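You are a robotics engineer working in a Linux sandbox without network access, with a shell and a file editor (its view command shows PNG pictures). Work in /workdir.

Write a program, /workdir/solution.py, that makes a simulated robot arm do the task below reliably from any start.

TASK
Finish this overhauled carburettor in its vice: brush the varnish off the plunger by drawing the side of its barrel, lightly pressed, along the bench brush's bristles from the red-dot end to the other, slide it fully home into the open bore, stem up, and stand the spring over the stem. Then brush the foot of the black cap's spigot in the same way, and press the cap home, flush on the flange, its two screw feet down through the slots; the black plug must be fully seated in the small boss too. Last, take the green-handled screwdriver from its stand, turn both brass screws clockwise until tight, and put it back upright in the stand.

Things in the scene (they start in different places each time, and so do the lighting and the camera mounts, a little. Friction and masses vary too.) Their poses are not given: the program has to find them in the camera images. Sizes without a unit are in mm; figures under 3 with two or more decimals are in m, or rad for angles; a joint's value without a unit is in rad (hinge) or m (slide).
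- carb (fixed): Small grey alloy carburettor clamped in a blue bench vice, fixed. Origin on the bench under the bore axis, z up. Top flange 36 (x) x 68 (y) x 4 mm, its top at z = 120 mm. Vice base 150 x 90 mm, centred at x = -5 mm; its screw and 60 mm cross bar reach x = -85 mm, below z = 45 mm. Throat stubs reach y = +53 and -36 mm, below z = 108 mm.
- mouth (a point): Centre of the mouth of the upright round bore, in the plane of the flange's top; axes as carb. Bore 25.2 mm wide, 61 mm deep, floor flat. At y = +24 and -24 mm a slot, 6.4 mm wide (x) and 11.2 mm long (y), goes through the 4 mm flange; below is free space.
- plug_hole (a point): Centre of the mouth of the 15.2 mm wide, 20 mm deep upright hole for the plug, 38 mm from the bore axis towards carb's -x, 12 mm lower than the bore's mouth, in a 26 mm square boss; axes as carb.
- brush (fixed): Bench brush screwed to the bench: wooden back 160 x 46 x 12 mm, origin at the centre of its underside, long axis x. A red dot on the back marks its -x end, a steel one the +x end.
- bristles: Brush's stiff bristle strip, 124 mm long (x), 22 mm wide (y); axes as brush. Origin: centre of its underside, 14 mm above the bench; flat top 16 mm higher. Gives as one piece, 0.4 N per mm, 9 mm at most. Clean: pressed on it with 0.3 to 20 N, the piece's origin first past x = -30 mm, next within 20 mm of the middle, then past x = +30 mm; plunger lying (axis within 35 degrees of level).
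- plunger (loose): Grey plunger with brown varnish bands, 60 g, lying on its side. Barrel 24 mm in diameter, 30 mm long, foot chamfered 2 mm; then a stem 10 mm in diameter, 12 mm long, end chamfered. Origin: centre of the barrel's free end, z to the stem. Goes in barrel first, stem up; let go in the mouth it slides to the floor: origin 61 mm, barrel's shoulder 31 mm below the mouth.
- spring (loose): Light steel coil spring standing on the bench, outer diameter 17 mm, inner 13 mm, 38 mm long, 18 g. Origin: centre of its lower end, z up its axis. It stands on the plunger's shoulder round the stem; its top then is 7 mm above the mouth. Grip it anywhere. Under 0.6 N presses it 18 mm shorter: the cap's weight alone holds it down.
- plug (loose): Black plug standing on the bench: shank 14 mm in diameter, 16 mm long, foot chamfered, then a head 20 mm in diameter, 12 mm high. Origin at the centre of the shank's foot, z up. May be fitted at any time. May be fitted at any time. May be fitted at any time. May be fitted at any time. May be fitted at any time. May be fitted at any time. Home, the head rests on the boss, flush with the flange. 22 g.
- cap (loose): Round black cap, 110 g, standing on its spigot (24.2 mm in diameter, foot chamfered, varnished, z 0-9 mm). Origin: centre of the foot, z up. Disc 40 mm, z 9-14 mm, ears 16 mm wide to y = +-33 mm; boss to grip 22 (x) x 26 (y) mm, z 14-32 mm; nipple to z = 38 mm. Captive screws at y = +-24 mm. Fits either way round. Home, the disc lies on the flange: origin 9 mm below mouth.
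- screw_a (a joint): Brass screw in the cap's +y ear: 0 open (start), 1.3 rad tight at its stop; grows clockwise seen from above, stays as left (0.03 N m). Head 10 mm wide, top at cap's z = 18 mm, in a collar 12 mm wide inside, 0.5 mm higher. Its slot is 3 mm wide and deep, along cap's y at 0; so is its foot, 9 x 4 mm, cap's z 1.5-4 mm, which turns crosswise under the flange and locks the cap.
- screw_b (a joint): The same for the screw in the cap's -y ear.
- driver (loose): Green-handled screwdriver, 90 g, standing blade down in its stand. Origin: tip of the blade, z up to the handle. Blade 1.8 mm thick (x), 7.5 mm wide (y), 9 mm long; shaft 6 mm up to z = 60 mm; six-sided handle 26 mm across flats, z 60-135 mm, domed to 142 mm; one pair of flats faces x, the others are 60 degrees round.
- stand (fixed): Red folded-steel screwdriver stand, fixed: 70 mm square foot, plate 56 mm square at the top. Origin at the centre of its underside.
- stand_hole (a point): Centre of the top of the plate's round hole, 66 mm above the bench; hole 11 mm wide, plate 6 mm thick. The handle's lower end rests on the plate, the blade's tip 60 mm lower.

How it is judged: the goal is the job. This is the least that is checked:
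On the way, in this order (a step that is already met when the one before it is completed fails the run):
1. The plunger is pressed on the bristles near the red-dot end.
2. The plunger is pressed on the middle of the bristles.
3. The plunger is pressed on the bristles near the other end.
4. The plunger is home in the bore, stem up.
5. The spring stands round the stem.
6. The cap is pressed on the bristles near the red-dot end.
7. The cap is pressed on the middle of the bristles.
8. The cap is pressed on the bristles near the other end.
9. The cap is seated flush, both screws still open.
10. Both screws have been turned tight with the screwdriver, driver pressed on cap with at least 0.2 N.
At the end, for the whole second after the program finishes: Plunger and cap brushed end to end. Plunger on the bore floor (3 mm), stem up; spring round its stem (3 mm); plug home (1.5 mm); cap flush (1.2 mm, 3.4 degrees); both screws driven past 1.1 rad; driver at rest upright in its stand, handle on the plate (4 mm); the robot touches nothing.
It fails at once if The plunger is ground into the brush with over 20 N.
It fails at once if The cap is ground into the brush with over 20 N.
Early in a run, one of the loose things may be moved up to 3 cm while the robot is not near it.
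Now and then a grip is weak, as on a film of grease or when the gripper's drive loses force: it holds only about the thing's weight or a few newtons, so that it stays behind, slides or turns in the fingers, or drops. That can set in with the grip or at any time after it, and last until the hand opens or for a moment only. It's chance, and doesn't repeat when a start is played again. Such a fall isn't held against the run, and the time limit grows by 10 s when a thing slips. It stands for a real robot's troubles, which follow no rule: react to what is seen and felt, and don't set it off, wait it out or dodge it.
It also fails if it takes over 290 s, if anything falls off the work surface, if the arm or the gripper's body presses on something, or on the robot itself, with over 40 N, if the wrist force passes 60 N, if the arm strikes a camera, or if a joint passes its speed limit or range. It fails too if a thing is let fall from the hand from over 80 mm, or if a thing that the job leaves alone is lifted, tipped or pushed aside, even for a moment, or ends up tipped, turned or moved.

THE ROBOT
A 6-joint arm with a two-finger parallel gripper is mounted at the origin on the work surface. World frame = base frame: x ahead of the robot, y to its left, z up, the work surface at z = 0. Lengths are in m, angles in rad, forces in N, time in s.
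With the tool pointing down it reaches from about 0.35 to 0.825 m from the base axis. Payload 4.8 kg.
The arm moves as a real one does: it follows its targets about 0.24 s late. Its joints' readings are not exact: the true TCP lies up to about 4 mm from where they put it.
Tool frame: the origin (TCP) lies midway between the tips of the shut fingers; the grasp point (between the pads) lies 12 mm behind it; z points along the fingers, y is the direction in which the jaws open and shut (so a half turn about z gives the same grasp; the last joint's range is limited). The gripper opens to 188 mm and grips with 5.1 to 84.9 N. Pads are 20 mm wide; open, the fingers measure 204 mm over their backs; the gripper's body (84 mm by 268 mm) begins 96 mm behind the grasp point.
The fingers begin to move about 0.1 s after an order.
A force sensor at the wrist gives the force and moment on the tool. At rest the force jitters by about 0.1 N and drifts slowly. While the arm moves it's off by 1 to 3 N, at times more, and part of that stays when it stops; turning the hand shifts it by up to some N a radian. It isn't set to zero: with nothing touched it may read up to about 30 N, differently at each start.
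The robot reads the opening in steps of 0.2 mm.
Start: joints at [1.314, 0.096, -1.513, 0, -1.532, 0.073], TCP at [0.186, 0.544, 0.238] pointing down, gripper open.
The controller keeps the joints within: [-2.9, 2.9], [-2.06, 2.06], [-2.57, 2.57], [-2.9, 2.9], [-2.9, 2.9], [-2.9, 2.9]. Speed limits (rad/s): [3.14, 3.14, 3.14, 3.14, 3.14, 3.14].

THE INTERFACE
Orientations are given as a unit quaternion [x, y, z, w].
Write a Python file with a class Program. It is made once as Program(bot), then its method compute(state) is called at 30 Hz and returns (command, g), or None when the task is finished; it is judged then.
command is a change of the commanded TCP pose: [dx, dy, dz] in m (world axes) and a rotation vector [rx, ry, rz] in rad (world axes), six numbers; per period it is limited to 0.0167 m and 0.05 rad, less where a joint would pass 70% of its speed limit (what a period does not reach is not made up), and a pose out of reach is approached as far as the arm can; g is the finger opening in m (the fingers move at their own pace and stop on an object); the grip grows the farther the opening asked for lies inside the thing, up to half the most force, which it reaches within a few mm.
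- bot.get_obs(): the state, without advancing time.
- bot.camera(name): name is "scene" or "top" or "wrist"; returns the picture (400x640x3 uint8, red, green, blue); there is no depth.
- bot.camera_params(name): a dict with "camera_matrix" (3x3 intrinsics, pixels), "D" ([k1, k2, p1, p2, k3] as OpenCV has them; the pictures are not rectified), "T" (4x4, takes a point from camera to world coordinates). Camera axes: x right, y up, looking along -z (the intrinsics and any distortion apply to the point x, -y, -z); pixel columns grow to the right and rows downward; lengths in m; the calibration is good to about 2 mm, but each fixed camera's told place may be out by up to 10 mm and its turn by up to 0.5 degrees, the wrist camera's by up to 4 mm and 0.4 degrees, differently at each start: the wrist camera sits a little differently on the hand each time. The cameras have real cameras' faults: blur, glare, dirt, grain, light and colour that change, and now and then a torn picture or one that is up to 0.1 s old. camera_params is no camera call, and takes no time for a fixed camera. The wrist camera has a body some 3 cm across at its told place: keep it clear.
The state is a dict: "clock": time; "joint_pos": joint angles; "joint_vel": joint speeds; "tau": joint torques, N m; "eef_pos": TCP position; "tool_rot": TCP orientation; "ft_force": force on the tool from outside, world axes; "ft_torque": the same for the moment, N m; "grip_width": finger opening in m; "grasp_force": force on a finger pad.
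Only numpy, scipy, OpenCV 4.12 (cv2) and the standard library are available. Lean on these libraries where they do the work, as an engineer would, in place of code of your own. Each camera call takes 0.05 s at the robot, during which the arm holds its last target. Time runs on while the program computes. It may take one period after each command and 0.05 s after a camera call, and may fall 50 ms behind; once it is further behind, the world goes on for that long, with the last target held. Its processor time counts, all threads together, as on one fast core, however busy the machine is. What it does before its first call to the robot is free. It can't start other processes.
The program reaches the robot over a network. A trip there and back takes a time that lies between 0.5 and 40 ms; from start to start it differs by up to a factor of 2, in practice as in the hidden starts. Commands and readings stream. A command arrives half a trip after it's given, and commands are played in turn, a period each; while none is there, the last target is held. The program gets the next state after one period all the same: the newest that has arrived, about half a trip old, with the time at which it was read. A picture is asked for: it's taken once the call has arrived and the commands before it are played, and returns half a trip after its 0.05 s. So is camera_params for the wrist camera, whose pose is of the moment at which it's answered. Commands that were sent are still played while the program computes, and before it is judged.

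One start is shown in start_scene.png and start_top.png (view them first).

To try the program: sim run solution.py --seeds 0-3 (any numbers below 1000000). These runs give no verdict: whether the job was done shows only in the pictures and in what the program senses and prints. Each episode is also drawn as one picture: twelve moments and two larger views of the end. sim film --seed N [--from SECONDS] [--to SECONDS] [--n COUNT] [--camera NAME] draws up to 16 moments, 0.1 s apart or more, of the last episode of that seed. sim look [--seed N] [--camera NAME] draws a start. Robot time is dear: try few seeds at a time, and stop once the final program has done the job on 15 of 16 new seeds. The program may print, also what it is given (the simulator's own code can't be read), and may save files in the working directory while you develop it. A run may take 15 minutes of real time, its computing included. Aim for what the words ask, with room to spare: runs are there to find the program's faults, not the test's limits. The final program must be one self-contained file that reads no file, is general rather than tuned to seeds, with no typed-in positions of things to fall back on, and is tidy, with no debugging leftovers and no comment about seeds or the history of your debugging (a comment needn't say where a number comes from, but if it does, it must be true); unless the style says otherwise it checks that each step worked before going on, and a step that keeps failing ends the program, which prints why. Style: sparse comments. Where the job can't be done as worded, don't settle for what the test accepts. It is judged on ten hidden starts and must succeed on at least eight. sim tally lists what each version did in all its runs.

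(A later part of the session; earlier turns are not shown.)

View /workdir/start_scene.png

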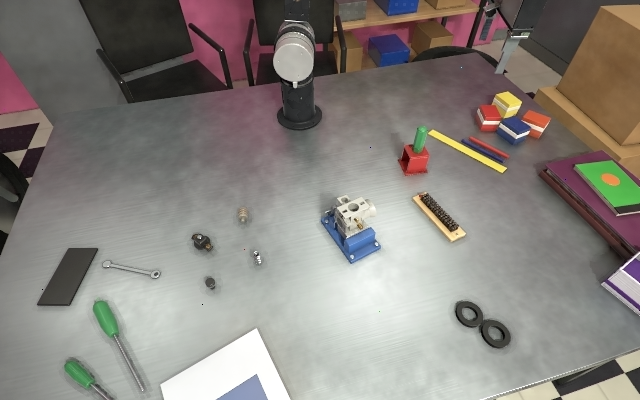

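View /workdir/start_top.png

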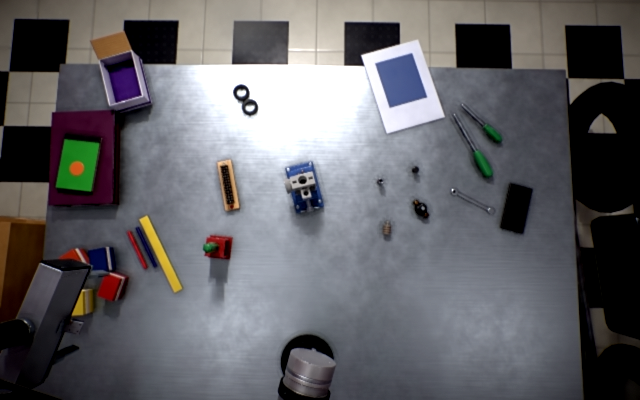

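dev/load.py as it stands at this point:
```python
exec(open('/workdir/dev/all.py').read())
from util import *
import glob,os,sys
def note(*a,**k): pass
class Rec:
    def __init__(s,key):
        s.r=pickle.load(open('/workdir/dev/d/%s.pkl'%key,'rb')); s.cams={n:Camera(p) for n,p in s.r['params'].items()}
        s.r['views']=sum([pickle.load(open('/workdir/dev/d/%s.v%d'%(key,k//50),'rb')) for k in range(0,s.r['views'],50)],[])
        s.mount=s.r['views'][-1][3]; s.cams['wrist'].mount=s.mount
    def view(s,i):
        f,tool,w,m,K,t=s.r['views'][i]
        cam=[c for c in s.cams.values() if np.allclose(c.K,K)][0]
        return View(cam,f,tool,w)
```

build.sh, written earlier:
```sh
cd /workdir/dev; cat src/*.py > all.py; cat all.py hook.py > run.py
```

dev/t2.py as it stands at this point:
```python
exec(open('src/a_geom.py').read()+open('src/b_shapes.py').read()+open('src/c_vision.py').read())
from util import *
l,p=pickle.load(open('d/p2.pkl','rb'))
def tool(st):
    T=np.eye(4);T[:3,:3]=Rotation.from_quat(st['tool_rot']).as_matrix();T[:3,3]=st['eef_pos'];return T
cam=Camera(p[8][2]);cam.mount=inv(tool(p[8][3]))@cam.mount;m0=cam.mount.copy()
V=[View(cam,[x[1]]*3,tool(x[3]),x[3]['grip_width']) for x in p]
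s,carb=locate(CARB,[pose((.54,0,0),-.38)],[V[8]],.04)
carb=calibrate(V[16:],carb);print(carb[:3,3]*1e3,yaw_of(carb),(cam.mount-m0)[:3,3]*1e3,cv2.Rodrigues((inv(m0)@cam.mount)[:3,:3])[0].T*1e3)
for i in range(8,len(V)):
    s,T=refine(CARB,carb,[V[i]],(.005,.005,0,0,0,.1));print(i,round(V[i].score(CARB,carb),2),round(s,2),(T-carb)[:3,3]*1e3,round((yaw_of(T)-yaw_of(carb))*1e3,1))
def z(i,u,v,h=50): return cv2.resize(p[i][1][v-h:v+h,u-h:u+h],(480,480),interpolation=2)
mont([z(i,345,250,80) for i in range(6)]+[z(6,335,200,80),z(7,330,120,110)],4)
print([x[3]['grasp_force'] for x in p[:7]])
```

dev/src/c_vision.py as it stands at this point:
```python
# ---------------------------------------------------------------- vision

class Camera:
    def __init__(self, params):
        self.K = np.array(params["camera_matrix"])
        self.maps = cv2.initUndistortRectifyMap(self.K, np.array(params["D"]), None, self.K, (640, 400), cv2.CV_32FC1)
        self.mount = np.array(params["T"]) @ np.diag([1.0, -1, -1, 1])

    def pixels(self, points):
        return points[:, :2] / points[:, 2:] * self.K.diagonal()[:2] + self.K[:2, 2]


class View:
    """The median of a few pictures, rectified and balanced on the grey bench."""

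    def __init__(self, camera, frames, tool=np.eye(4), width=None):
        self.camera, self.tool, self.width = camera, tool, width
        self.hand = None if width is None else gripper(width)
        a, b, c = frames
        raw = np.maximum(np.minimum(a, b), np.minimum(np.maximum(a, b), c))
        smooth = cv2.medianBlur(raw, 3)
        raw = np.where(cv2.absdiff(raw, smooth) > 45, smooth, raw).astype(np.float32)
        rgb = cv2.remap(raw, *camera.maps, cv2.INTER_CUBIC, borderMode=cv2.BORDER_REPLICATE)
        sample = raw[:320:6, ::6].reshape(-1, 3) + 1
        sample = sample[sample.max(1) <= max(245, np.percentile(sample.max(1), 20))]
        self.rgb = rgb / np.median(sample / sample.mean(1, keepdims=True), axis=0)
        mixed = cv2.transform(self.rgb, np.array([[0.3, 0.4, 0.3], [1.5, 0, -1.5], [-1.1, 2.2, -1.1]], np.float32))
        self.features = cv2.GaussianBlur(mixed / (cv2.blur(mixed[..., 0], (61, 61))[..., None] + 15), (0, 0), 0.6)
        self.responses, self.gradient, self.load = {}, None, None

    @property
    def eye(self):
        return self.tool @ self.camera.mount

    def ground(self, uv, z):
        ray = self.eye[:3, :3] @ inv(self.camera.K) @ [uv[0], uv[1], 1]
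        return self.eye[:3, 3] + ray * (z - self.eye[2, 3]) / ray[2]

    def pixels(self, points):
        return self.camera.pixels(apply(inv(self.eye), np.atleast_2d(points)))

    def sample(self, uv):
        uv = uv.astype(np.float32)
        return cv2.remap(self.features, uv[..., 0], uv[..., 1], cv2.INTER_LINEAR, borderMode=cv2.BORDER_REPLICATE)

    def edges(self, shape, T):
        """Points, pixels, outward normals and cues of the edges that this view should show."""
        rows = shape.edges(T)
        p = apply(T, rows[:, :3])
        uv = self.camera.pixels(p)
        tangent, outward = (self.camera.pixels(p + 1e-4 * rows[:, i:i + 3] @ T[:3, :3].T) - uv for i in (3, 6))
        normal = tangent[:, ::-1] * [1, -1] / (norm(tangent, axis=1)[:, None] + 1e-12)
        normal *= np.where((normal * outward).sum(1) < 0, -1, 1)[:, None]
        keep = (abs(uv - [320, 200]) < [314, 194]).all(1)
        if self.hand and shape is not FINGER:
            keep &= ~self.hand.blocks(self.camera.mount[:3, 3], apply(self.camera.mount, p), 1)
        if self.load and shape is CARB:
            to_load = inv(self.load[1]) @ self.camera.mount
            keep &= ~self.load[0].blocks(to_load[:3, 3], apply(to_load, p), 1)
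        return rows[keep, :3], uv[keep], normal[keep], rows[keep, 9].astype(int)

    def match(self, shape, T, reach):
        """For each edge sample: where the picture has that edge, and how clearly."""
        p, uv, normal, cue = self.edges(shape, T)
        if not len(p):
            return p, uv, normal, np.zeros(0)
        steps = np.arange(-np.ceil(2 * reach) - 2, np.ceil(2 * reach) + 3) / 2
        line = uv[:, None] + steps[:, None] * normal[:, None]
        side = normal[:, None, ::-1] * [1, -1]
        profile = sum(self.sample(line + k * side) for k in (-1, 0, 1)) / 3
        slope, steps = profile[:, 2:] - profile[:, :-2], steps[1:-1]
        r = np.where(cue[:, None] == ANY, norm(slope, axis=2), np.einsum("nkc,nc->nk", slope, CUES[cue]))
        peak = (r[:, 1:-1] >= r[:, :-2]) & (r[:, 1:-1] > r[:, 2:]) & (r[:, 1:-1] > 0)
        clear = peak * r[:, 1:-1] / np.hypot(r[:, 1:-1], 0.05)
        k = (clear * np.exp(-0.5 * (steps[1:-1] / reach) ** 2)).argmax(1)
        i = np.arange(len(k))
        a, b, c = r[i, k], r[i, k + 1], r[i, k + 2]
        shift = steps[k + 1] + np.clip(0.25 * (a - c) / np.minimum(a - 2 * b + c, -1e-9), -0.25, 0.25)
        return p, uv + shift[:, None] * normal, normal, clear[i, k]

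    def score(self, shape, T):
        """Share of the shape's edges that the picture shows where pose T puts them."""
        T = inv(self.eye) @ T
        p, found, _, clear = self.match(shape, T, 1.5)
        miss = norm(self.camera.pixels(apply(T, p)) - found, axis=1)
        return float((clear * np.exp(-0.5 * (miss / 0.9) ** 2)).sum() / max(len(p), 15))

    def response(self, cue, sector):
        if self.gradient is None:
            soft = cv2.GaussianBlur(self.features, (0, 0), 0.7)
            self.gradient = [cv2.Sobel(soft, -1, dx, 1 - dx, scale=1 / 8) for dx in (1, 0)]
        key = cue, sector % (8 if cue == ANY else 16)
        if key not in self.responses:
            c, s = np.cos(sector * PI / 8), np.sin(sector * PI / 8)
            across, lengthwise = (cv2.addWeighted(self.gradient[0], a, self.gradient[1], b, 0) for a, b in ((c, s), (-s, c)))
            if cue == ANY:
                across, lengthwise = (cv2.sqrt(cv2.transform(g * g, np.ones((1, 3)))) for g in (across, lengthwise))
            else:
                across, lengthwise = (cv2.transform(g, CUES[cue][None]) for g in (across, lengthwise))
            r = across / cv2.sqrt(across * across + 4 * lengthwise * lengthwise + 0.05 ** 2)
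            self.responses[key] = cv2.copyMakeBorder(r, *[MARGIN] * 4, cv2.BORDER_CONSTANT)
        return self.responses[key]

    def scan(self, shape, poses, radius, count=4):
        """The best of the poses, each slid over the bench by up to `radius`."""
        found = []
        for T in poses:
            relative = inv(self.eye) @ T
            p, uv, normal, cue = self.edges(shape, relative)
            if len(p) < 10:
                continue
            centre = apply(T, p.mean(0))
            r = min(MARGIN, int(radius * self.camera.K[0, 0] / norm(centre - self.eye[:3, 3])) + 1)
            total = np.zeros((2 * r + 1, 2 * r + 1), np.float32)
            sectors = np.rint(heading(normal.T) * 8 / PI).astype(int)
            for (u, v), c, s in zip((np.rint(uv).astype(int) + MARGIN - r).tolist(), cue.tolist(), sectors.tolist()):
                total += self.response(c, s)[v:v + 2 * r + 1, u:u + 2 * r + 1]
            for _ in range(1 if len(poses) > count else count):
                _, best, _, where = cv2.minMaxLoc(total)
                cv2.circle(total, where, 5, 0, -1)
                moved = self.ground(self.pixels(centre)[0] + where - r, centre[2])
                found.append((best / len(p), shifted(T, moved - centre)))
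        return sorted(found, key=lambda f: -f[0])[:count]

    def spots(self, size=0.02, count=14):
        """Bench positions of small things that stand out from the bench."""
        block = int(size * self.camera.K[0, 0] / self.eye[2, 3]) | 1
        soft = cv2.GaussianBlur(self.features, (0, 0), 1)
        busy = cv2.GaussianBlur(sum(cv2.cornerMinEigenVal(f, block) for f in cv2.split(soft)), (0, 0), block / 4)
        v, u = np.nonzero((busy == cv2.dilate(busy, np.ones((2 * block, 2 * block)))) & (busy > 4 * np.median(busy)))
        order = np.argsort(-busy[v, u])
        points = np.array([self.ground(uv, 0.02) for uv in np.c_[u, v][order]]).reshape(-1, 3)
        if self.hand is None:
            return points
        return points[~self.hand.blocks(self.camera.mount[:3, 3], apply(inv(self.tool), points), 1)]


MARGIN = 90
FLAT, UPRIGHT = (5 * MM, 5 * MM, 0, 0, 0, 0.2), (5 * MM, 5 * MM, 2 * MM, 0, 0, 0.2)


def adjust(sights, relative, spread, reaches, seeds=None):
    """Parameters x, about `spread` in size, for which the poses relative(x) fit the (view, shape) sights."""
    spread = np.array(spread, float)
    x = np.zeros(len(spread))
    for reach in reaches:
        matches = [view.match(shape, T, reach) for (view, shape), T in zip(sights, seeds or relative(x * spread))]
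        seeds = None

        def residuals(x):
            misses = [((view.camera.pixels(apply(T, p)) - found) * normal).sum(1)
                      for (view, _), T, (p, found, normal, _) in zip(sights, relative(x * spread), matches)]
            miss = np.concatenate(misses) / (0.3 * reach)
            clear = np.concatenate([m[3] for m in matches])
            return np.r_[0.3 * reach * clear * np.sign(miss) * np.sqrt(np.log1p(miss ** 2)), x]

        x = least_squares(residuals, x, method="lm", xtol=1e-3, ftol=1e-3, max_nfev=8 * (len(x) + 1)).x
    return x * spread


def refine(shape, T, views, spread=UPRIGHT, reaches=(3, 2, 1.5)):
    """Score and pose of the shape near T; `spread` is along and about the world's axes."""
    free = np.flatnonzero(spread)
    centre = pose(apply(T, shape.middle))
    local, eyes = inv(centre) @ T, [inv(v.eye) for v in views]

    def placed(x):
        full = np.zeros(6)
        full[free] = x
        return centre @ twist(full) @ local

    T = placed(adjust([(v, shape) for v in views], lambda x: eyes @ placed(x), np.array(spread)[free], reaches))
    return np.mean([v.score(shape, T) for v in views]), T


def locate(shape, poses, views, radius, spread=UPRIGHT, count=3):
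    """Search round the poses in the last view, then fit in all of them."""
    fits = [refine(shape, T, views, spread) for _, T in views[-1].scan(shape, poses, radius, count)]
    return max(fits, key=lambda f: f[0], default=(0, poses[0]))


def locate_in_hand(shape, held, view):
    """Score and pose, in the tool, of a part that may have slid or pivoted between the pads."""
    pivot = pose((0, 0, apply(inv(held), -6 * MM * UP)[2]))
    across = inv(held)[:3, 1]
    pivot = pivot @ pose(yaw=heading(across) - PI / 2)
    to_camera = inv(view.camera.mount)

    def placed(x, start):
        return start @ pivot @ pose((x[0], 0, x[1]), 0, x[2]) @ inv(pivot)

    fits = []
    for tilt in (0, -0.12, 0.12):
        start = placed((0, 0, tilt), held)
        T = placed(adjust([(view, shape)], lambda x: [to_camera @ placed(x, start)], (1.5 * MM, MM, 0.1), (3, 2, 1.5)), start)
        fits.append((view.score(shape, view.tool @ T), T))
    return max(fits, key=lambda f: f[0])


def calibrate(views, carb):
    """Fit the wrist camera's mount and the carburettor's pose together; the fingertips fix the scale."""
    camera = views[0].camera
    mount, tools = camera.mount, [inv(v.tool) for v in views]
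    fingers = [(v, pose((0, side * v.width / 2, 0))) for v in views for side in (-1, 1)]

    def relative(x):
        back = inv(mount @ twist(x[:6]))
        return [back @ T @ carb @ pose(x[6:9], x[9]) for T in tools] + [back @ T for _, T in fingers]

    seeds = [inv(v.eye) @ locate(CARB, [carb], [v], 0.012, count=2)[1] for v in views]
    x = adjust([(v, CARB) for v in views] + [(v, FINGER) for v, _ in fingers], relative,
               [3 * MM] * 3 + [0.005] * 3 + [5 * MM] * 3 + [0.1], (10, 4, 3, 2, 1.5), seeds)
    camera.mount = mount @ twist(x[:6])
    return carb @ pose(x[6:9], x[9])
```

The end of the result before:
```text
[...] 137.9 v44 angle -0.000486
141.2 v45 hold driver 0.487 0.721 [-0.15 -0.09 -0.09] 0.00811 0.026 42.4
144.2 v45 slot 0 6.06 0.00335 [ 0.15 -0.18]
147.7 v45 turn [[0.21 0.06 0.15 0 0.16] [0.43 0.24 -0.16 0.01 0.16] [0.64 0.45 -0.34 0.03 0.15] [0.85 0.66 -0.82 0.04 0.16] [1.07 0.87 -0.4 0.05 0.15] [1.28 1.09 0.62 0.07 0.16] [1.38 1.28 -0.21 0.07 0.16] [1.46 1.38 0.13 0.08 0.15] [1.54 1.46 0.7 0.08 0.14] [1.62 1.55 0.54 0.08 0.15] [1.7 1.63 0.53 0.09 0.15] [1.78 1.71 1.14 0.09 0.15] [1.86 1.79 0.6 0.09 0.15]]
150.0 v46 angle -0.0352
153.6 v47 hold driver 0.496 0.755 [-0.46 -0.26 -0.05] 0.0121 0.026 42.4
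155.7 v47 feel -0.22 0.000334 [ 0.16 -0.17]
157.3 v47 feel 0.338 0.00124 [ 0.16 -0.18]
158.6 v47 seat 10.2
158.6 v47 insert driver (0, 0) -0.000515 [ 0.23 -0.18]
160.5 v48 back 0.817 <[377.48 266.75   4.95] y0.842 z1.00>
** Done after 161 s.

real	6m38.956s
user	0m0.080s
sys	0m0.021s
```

```bash
cd /workdir/dev; cat > t6.py <<'E'
from load import *
groups=dict(flange=Shape(1).loop(rect(36,68),120),bore=Shape(1).loop(circle(25.2,n=48),120),s1=Shape(1).loop(rect(6.4,11.2,y=24),120),s2=Shape(1).loop(rect(6.4,11.2,y=-24),120),boss=Shape(1).loop(rect(26,26,x=-38),108),hole=Shape(1).loop(circle(15.2,x=-38),108))
C={'26f6':(542.85,-8.47,-.385,18),'ecdf':(534.47,56.14,.355,17),'a107':(518.48,-5.89,-.327,17),'4c8b':(507.08,-11.69,.065,18)}
ims=[]
for k,(x,y,a,iv) in C.items():
    r=Rec(k);c=pose((x*MM,y*MM,.003),a)
    V=[r.view(i) for i in (iv-1,iv)]
    print(k)
    for n,S in groups.items():
        s,T=refine(S,c,V,(.003,.003,.003,0,0,.02),(3,2,1.5,1.5)); 
        ms=[]
        for v in V:
            p,f,nn,cl=v.match(S,inv(v.eye)@T,1.5); ms.append(np.median(((f-v.pixels(apply(T,p)))*nn).sum(1)) if len(p) else 0)
        print('  ',n,round(s,2),(inv(c)@T)[:3,3]*1e3,np.array(ms))
    ims+=[draw(v,[(CARB,c)],None,640) for v in V[1:]]
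mont(ims[:3],3)
E
python3 t6.py
```

View /workdir/dev/a.png

```text
26f6
   flange 0.76 [-0.714  0.129 -1.189] [-0.055  0.206]
   bore 0.73 [-0.551  0.297 -2.049] [-0.159 -0.463]
   s1 0.79 [-0.061  0.324 -2.177] [0.134 0.572]
   s2 0.88 [-0.542  0.555 -2.97 ] [-0.126  0.108]
   boss 0.77 [-0.741  0.216 -1.211] [0.199 0.114]
   hole 0.75 [-1.036  0.462 -2.242] [ 0.06  -0.141]
ecdf
   flange 0.83 [-0.692 -0.075 -1.166] [0.158 0.143]
   bore 0.91 [-0.909 -0.861 -2.313] [ 0.074 -0.046]
   s1 0.9 [-0.817 -0.686 -1.906] [0.395 0.143]
   s2 0.68 [-0.14  -0.028  1.16 ] [0.584 0.174]
   boss 0.83 [-0.764 -0.308 -1.529] [0.138 0.255]
   hole 0.89 [-0.786 -0.807 -1.656] [0.083 0.274]
a107
   flange 0.77 [-0.205 -0.759 -0.414] [-0.005  0.02 ]
   bore 0.88 [ 0.352 -0.664 -1.833] [-0.04   0.073]
   s1 0.75 [ 0.037 -0.369 -1.077] [0.344 0.413]
   s2 0.76 [-0.052 -0.253 -0.188] [0.258 0.436]
   boss 0.68 [ 0.91  -0.897 -0.412] [0.171 0.282]
   hole 0.87 [-0.312 -0.632 -1.91 ] [0.088 0.06 ]
4c8b
   flange 0.78 [-0.381 -0.498 -0.54 ] [-0.057  0.132]
   bore 0.88 [ 0.004 -0.72  -1.714] [-0.212 -0.077]
   s1 0.76 [ 0.445 -0.35   0.218] [-0.077  0.378]
   s2 0.79 [ 0.358 -0.128 -0.095] [0.124 0.702]
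   boss 0.71 [-0.317 -0.492 -0.526] [ 0.028 -0.007]
   hole 0.77 [-0.539 -0.698 -1.665] [-0.328  0.031]
```

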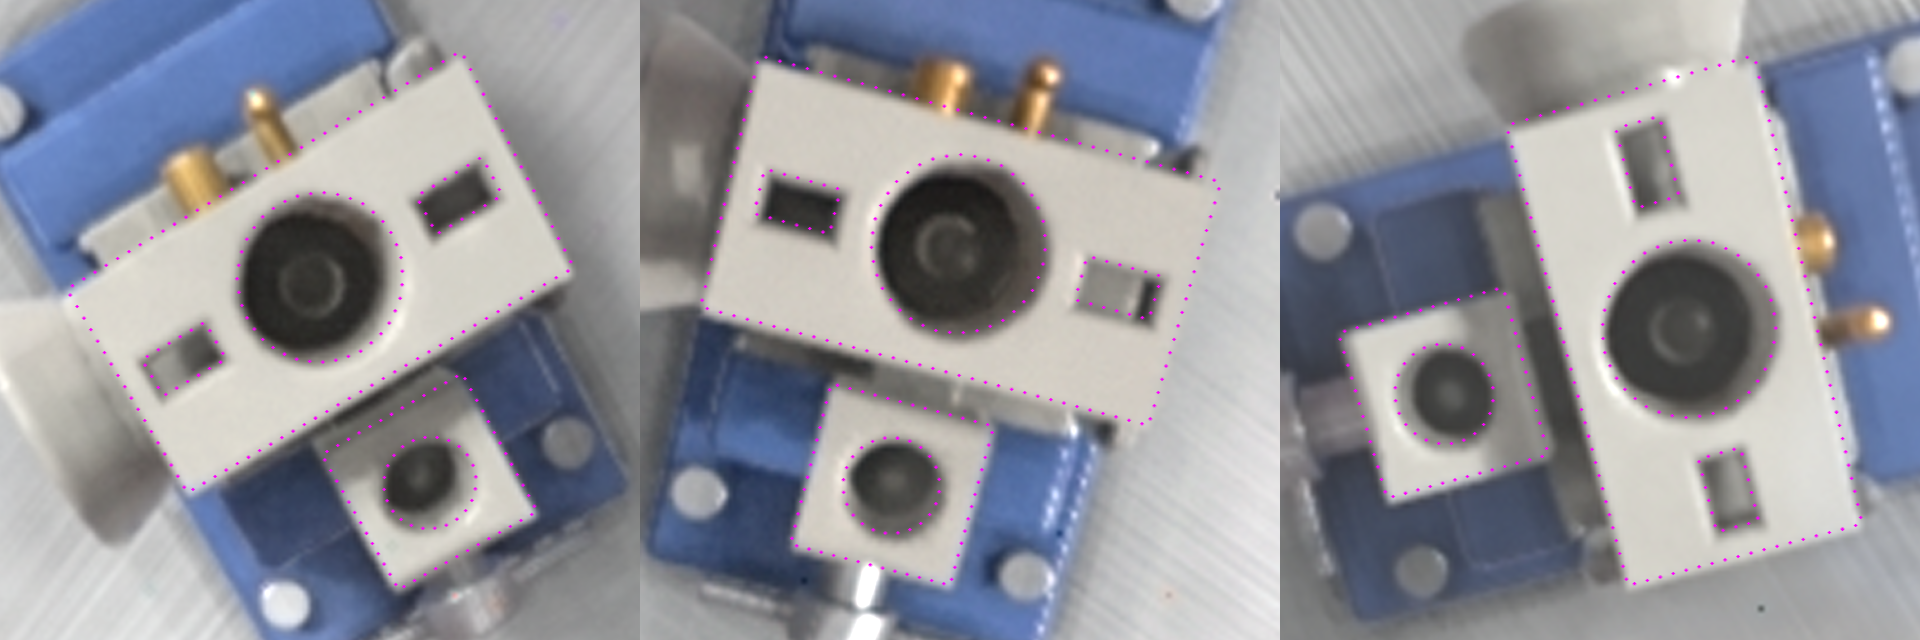

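```bash
cd /workdir/dev; cat > t7.py <<'E'
from load import *
groups=dict(nip=Shape(.6).loop(circle(10),38,BRIGHT),sa=Shape(.6).loop(circle(10,y=24),18,BRASS),sb=Shape(.6).loop(circle(10,y=-24),18,BRASS),out=Shape(1).prism(circle(40), 9, 14, DARK).prism(rect(16, 66), 9, 14, DARK).prism(rect(22, 26), 14, 32, DARK))
ims=[]
for k in ('26f6','ecdf','a107','4c8b'):
    r=Rec(k)
    for tag in ('second','inspect'):
        S=[s for s in r.r['show'] if s[1]=='CAP' and tag in s[3]];V=[r.view(s[0]) for s in S];c=S[0][2]
        print(k,tag,c[:3,3]*1e3,yaw_of(c))
        for n,G in groups.items():
            s,T=refine(G,c,V,(.003,.003,.01,0,0,0),(3,2,1.5,1.5)); ms=[]
            for v in V:
                p,f,nn,cl=v.match(G,inv(v.eye)@T,1.5); ms.append(np.median(((f-v.pixels(apply(T,p)))*nn).sum(1)) if len(p) else 0)
            print('  ',n,round(s,2),(inv(c)@T)[:3,3]*1e3,np.array(ms))
    if k in('26f6','4c8b'): ims+=[draw(v,[(CAP,c)],None,480) for v in V]
    ims+=[draw(r.view(s[0]),[(CAP,s[2])],55,480) for s in r.r['show'] if 'angle' in s[3]][-2:]
mont(ims,4)
E
python3 t7.py
```

View /workdir/dev/a.png

```text
26f6 second [ 607.473 -317.904   -0.012] -3.4100315786218776
   nip 0.77 [0.063 0.332 1.626] [0.496 0.472]
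   sa 0.85 [-0.402  0.184  0.939] [0.493 0.369]
   sb 0.91 [-0.502  0.398  2.09 ] [0.159 0.227]
   out 0.59 [ 0.211  0.133 -2.252] [-0.283 -0.689]
26f6 inspect [543.02   -9.097 110.431] -0.3841118997797861
   nip 0.72 [-0.25   0.227  1.98 ] [0.723 0.494]
   sa 0.85 [0.075 0.344 1.176] [0.427 0.309]
   sb 0.86 [-0.132  0.577  1.969] [0.373 0.229]
   out 0.67 [ 0.046 -0.272 -1.043] [-0.352 -0.284]
ecdf second [ 576.209 -219.383   -0.037] -4.066138887033972
   nip 0.8 [ 0.02  -0.412  2.064] [0.374 0.403]
   sa 0.92 [-0.213 -0.129  1.138] [0.025 0.063]
   sb 0.88 [-0.167 -0.127  0.59 ] [0.201 0.246]
   out 0.64 [ 0.068  0.059 -1.14 ] [-0.356 -0.643]
ecdf inspect [534.408  56.625 110.562] 0.35404580995237245
   nip 0.8 [ 0.046 -0.828  3.171] [0.138 0.393]
   sa 0.82 [ 0.088 -0.475  0.901] [0.407 0.376]
   sb 0.85 [-0.003 -0.526  0.538] [0.429 0.349]
   out 0.7 [-0.006  0.321 -0.616] [-0.417 -0.043]
a107 second [ 569.51  -181.718    0.213] 0.9198433431678561
   nip 0.78 [ 0.217 -0.35   2.45 ] [0.656 0.347]
   sa 0.83 [ 0.316 -0.534  2.24 ] [0.244 0.231]
   sb 0.84 [ 0.183 -0.217  0.088] [0.354 0.482]
   out 0.59 [-0.088  0.236 -1.26 ] [-0.22  -0.455]
a107 inspect [518.522  -5.661 111.366] -0.3282233399961041
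   nip 0.76 [ 0.137 -0.277  1.114] [0.495 0.564]
   sa 0.89 [ 0.743 -0.299  1.189] [0.092 0.134]
   sb 0.88 [ 0.436 -0.079 -0.262] [0.252 0.272]
   out 0.6 [-0.249  0.05   0.145] [-0.39  -0.362]
4c8b second [ 546.474 -191.43    -0.419] -4.127082058675095
   nip 0.79 [ 0.293 -0.119  2.24 ] [0.539 0.279]
   sa 0.84 [ 0.197 -0.643  2.396] [0.354 0.215]
   sb 0.86 [ 0.018 -0.26   0.764] [0.315 0.354]
   out 0.65 [-0.123  0.162 -1.69 ] [-0.097 -0.341]
4c8b inspect [507.625 -12.059 110.294] 0.06490237552991385
   nip 0.77 [-0.15   0.38   2.509] [0.606 0.447]
   sa 0.9 [0.265 0.078 1.042] [0.236 0.196]
   sb 0.89 [0.194 0.281 2.097] [0.119 0.165]
   out 0.65 [-0.014 -0.003 -2.228] [-0.493 -0.158]
```

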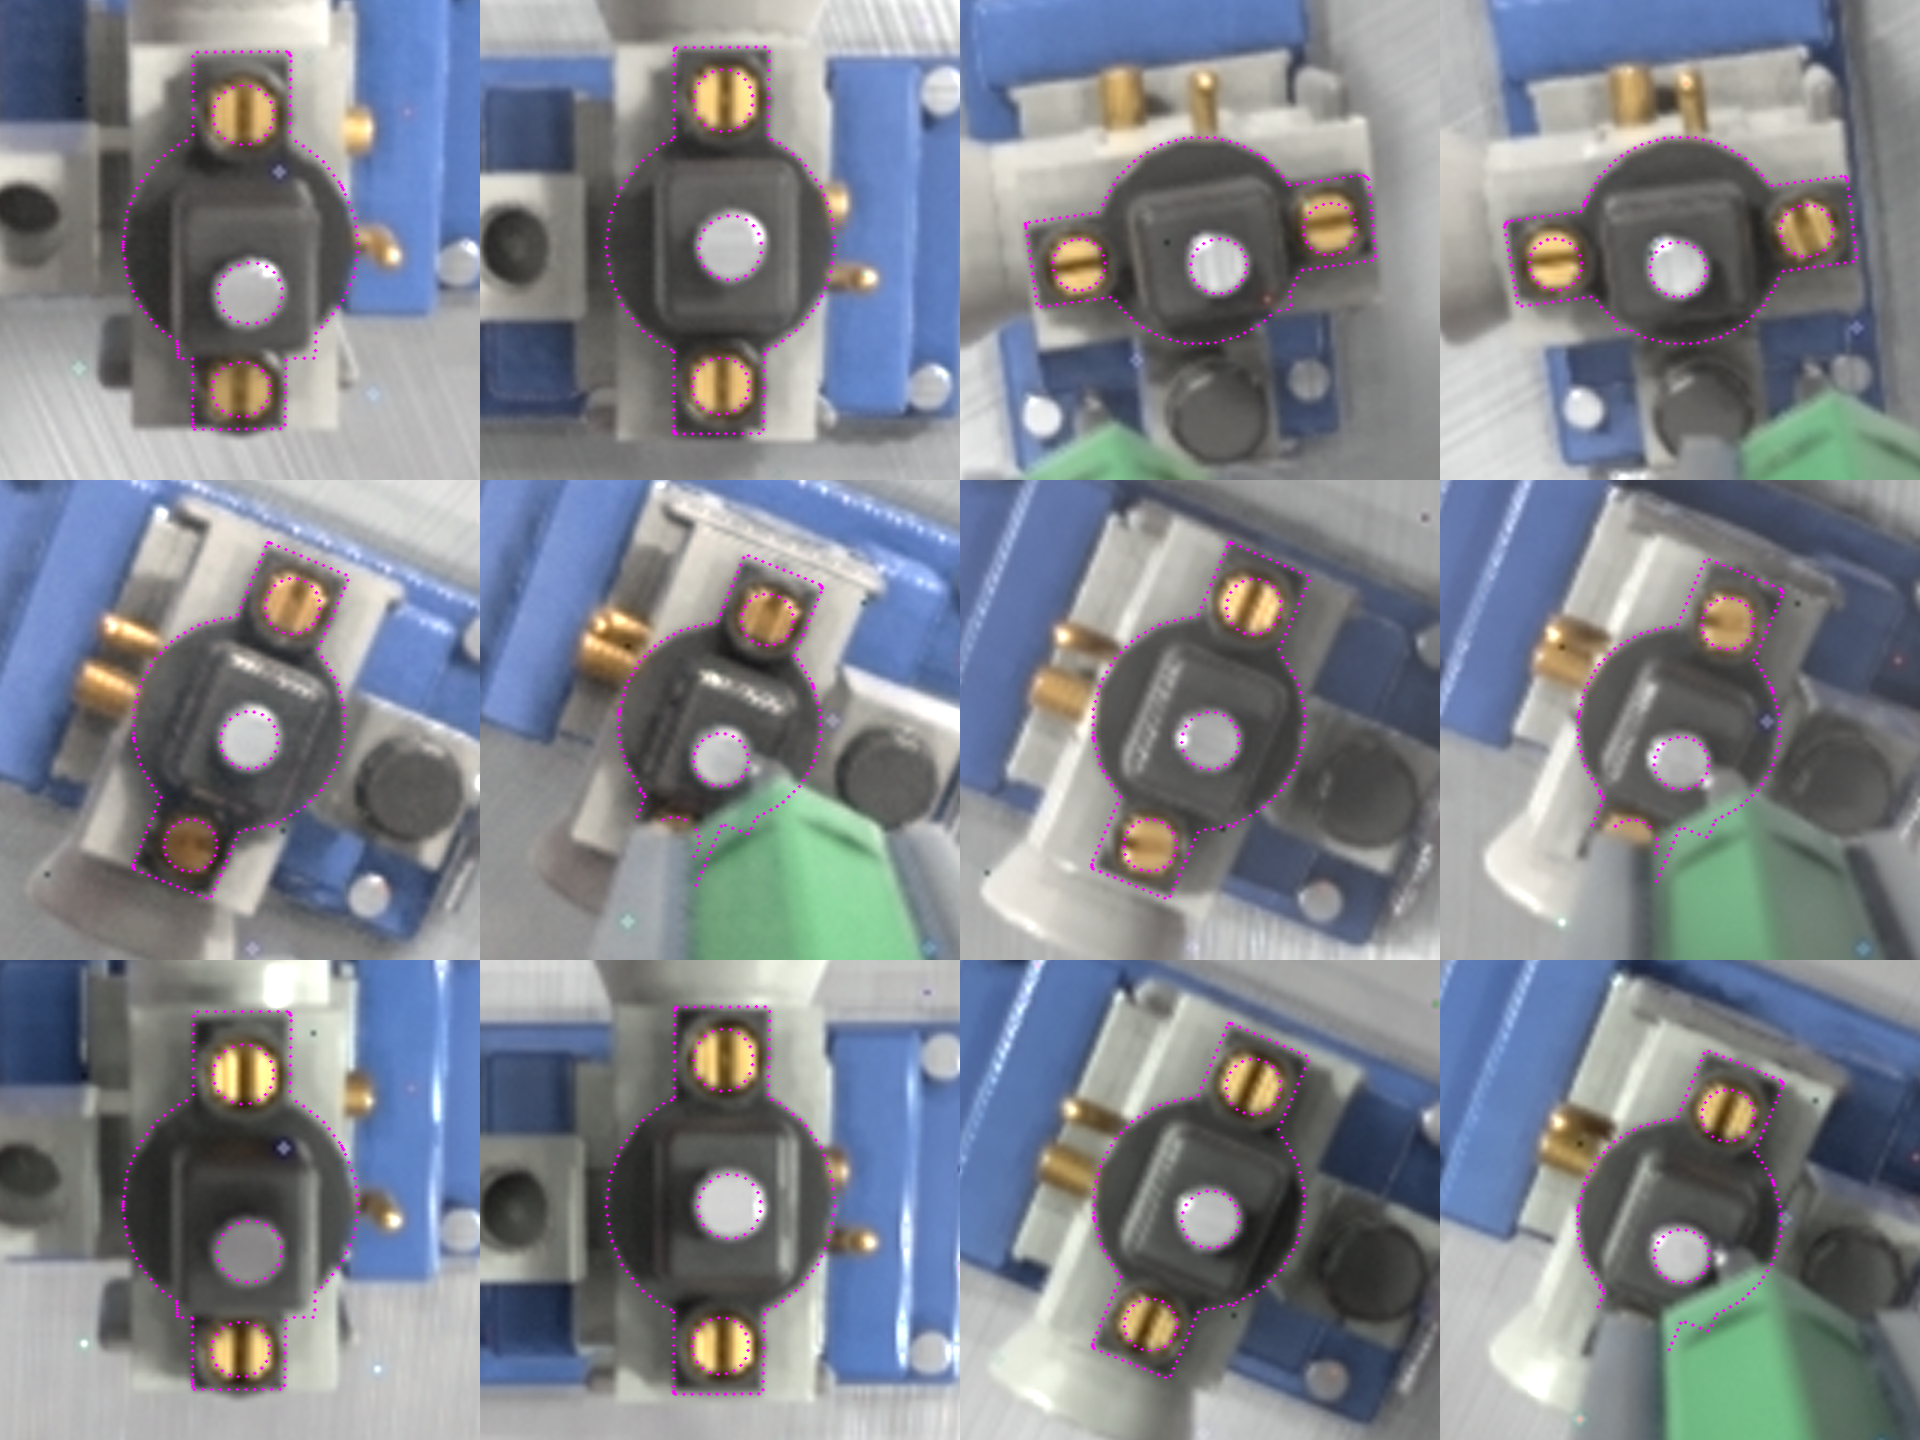

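```bash
cd /workdir/dev; python3 - <<'E'
exec(open('/dev/stdin').read()) if 0 else None
open('sub.py','w').write('''def sub(f,*pairs):
    s=open(f).read()
    for a,b in pairs:
        assert s.count(a)>=1,(f,a); s=s.replace(a,b)
    open(f,'w').write(s)
def cut(f,a,b,new):
    s=open(f).read(); i=s.index(a); j=s.index(b,i); open(f,'w').write(s[:i]+new+s[j:])
''')
from sub import *
sub('src/c_vision.py',
("cv2.transform(self.rgb, np.array([[0.3, 0.4, 0.3], [1.5, 0, -1.5], [-1.1, 2.2, -1.1]], np.float32))","cv2.transform(self.rgb, MIX)"),
("        self.responses, self","        self.linear = cv2.GaussianBlur(cv2.transform(cv2.pow(np.maximum(self.rgb, 1) / 255, GAMMA), MIX), (0, 0), 0.6)\n        self.responses, self"),
("def sample(self, uv):","def sample(self, uv, linear=False):"),("cv2.remap(self.features, uv","cv2.remap(self.linear if linear else self.features, uv"),
("        profile = sum(self.sample(line + k * side) for k in (-1, 0, 1)) / 3\n","        profile = sum(self.sample(line + k * side, True) for k in (-1, 0, 1)) / 3\n        profile /= GAMMA * (profile[..., :1].mean(1, keepdims=True) + (25 / 255) ** GAMMA) * 1.2\n"),
("class Camera:","GAMMA = 2.2\nMIX = np.array([[0.3, 0.4, 0.3], [1.5, 0, -1.5], [-1.1, 2.2, -1.1]], np.float32)\n\n\nclass Camera:"))
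E
sh build.sh; cat > t8.py <<'E'
from load import *
C={'26f6':(542.85,-8.47,-.385,18),'ecdf':(534.47,56.14,.355,17),'a107':(518.48,-5.89,-.327,17),'4c8b':(507.08,-11.69,.065,18)}
R={k:Rec(k) for k in C}
for GAMMA in (1,1.6,2.2,2.8):
  print('gamma',GAMMA)
  for k,(x,y,a,iv) in C.items():
    r=R[k];c=pose((x*MM,y*MM,.003),a);cam=r.cams['wrist'];m0=r.r['views'][1][3];cam.mount=m0
    V=[r.view(i) for i in (5,6,7,8,iv-1,iv)]
    c=calibrate(V,c);out=[]
    for nm in ('CAP','PLUG','SPRING','DRIVER'):
      for tag in ('second','inspect'):
        S=[s for s in r.r['show'] if s[1]==nm and tag in s[3]][-2:]
        if S: s,T=locate(globals()[nm],[S[0][2]],[r.view(s[0]) for s in S],.004);out.append('%s %.2f %.1f'%(nm,s,T[2,3]*1e3-{'inspect':111,'second':6*(nm=='DRIVER')}[tag]))
    print(k,c[:3,3]*1e3,(cam.mount-m0)[:3,3]*1e3,cv2.Rodrigues((inv(m0)@cam.mount)[:3,:3])[0][:,0]*1e3,round(np.mean([v.score(CARB,c) for v in V]),2),*out)
E
python3 t8.py
```

```text
gamma 1
26f6 [542.826  -8.379   2.036] [ 2.11  -1.376  0.779] [3.525 3.367 4.609] 0.7 CAP 0.71 0.9 CAP 0.75 0.1 PLUG 0.69 1.7 SPRING 0.59 1.7 DRIVER 0.78 -0.7
ecdf [534.387  55.991   2.309] [1.612 3.536 0.286] [ 3.102 -1.633  3.931] 0.75 CAP 0.73 0.6 CAP 0.75 0.5 PLUG 0.71 3.4 SPRING 0.52 1.6 DRIVER 0.80 2.3
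a107 [518.466  -5.999   2.405] [ 3.408  0.559 -0.729] [ 0.212 -4.863 -1.539] 0.68 CAP 0.69 0.8 CAP 0.66 0.9 PLUG 0.61 2.8 SPRING 0.51 -2.1 DRIVER 0.75 1.1
4c8b [507.127 -11.792   2.594] [-0.02   0.082  1.388] [2.513 1.6   3.266] 0.71 CAP 0.73 0.5 CAP 0.72 0.2 PLUG 0.70 2.4 SPRING 0.55 0.4 DRIVER 0.78 2.5
gamma 1.6
26f6 [542.826  -8.379   2.036] [ 2.11  -1.376  0.779] [3.525 3.367 4.609] 0.7 CAP 0.71 0.9 CAP 0.75 0.1 PLUG 0.69 1.7 SPRING 0.59 1.7 DRIVER 0.78 -0.7
ecdf [534.387  55.991   2.309] [1.612 3.536 0.286] [ 3.102 -1.633  3.931] 0.75 CAP 0.73 0.6 CAP 0.75 0.5 PLUG 0.71 3.4 SPRING 0.52 1.6 DRIVER 0.80 2.3
a107 [518.466  -5.999   2.405] [ 3.408  0.559 -0.729] [ 0.212 -4.863 -1.539] 0.68 CAP 0.69 0.8 CAP 0.66 0.9 PLUG 0.61 2.8 SPRING 0.51 -2.1 DRIVER 0.75 1.1
4c8b [507.127 -11.792   2.594] [-0.02   0.082  1.388] [2.513 1.6   3.266] 0.71 CAP 0.73 0.5 CAP 0.72 0.2 PLUG 0.70 2.4 SPRING 0.55 0.4 DRIVER 0.78 2.5
gamma 2.2
26f6 [542.826  -8.379   2.036] [ 2.11  -1.376  0.779] [3.525 3.367 4.609] 0.7 CAP 0.71 0.9 CAP 0.75 0.1 PLUG 0.69 1.7 SPRING 0.59 1.7 DRIVER 0.78 -0.7
ecdf [534.387  55.991   2.309] [1.612 3.536 0.286] [ 3.102 -1.633  3.931] 0.75 CAP 0.73 0.6 CAP 0.75 0.5 PLUG 0.71 3.4 SPRING 0.52 1.6 DRIVER 0.80 2.3
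a107 [518.466  -5.999   2.405] [ 3.408  0.559 -0.729] [ 0.212 -4.863 -1.539] 0.68 CAP 0.69 0.8 CAP 0.66 0.9 PLUG 0.61 2.8 SPRING 0.51 -2.1 DRIVER 0.75 1.1
4c8b [507.127 -11.792   2.594] [-0.02   0.082  1.388] [2.513 1.6   3.266] 0.71 CAP 0.73 0.5 CAP 0.72 0.2 PLUG 0.70 2.4 SPRING 0.55 0.4 DRIVER 0.78 2.5
gamma 2.8
26f6 [542.826  -8.379   2.036] [ 2.11  -1.376  0.779] [3.525 3.367 4.609] 0.7 CAP 0.71 0.9 CAP 0.75 0.1 PLUG 0.69 1.7 SPRING 0.59 1.7 DRIVER 0.78 -0.7
ecdf [534.387  55.991   2.309] [1.612 3.536 0.286] [ 3.102 -1.633  3.931] 0.75 CAP 0.73 0.6 CAP 0.75 0.5 PLUG 0.71 3.4 SPRING 0.52 1.6 DRIVER 0.80 2.3
a107 [518.466  -5.999   2.405] [ 3.408  0.559 -0.729] [ 0.212 -4.863 -1.539] 0.68 CAP 0.69 0.8 CAP 0.66 0.9 PLUG 0.61 2.8 SPRING 0.51 -2.1 DRIVER 0.75 1.1
4c8b [507.127 -11.792   2.594] [-0.02   0.082  1.388] [2.513 1.6   3.266] 0.71 CAP 0.73 0.5 CAP 0.72 0.2 PLUG 0.70 2.4 SPRING 0.55 0.4 DRIVER 0.78 2.5
```

```bash
cd /workdir/dev; cat > t9.py <<'E'
from load import *
C={'26f6':(542.85,-8.47,-.385,18),'ecdf':(534.47,56.14,.355,17),'a107':(518.48,-5.89,-.327,17),'4c8b':(507.08,-11.69,.065,18)}
for k,(x,y,a,iv) in C.items():
    r=Rec(k);c=pose((x*MM,y*MM,.002),a);cam=r.cams['wrist'];m0=r.r['views'][1][3];cam.mount=m0
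    c=calibrate([r.view(i) for i in (5,6,7,8,iv-1,iv)],c);mount=cam.mount
    isp=[s[0] for s in r.r['show'] if s[1]=='SPRING_TOP']
    ids=[5,6,7,8,iv-1,iv]+isp
    V=[r.view(i) for i in ids];tools=[v.tool for v in V]
    for name,fr in (('base',(0,0)),('scale',(1,0)),('scale+tilt',(1,1))):
      def rel(x):
        back=inv(mount@twist(x[:6]));S=offset(z=120)@np.diag([1+x[10]*fr[0]]*3+[1])@offset(z=-120)
        out=[]
        for T in tools:
            T=T.copy();T[:3,:3]=twist([0,0,0,x[11]*fr[1],x[12]*fr[1],0])[:3,:3]@T[:3,:3]
            out.append(back@inv(T)@c@pose(x[6:9],x[9])@S)
        return out
      x=adjust([(v,CARB) for v in V],rel,[3*MM,3*MM,1e-6]+[.005]*3+[5*MM]*3+[.1,.02,.005,.005],(2,1.5,1.5,1.5))
      m=mount@twist(x[:6]);cam.mount=m
      # fingers seen through this mount
      F=[]
      for sd in(-1,1):
        xs=adjust([(v,FINGER) for v in V[:4]],lambda y:[inv(m)@pose((y[0],sd*v.width/2+y[1],0)) for v in V[:4]],[3*MM]*2,(3,2,1.5));F.append(xs*1e3)
      print(k,name,'carb',c[:3,3]*1e3+x[6:9]*1e3,'mount',(m-m0)[:3,3]*1e3,cv2.Rodrigues((inv(m0)@m)[:3,:3])[0][:,0]*1e3,'s,tilt',x[10:]*1e3,'fing',*F)
      cam.mount=mount
E
python3 t9.py
```

```text
26f6 base carb [542.841  -8.445   1.918] mount [ 2.226 -1.167  0.813] [3.4   2.656 4.098] s,tilt [0. 0. 0.] fing [0.058 0.008] [0.228 0.026]
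26f6 scale carb [542.985  -8.435   0.876] mount [ 2.617 -1.44   0.906] [2.968 3.56  3.92 ] s,tilt [10.12  0.    0.  ] fing [ 0.406 -0.022] [ 0.555 -0.031]
26f6 scale+tilt carb [542.931  -8.539   0.907] mount [ 2.242 -1.069  0.817] [4.489 1.99  3.466] s,tilt [ 9.602 -1.879  2.357] fing [ 0.209 -0.012] [ 0.579 -0.096]
ecdf base carb [534.466  56.072   1.93 ] mount [2.106 3.231 0.403] [ 1.986 -0.344  2.495] s,tilt [0. 0. 0.] fing [0.304 0.131] [0.477 0.114]
ecdf scale carb [534.473  56.018   1.436] mount [2.346 3.103 0.459] [1.45  0.067 2.761] s,tilt [5.251 0.    0.   ] fing [0.497 0.102] [0.578 0.085]
ecdf scale+tilt carb [534.361  55.984   1.326] mount [1.748 3.426 0.32 ] [ 4.145 -1.285  2.711] s,tilt [ 5.296 -2.27   3.025] fing [0.358 0.125] [0.542 0.016]
a107 base carb [518.469  -6.044   2.09 ] mount [ 3.631  0.798 -0.675] [-0.112 -5.557 -3.511] s,tilt [0. 0. 0.] fing [0.064 0.218] [0.449 0.165]
a107 scale carb [518.54   -5.961   1.11 ] mount [ 4.001  0.61  -0.588] [-0.634 -5.094 -3.43 ] s,tilt [8.822 0.    0.   ] fing [0.379 0.156] [0.715 0.082]
a107 scale+tilt carb [518.515  -5.983   1.102] mount [ 3.865  0.675 -0.619] [-0.038 -5.353 -3.329] s,tilt [ 8.782 -0.422  0.841] fing [0.364 0.165] [0.697 0.06 ]
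4c8b base carb [507.111 -11.792   2.234] mount [0.24  0.035 1.457] [2.038 1.898 1.042] s,tilt [0. 0. 0.] fing [0.109 0.175] [0.431 0.215]
4c8b scale carb [507.201 -11.74    1.306] mount [ 0.576 -0.094  1.536] [1.524 2.092 1.099] s,tilt [9.151 0.    0.   ] fing [0.376 0.109] [0.679 0.123]
4c8b scale+tilt carb [507.168 -11.803   1.267] mount [0.478 0.155 1.512] [2.021 1.05  1.119] s,tilt [ 9.055 -1.717  0.758] fing [0.337 0.104] [0.711 0.075]
```

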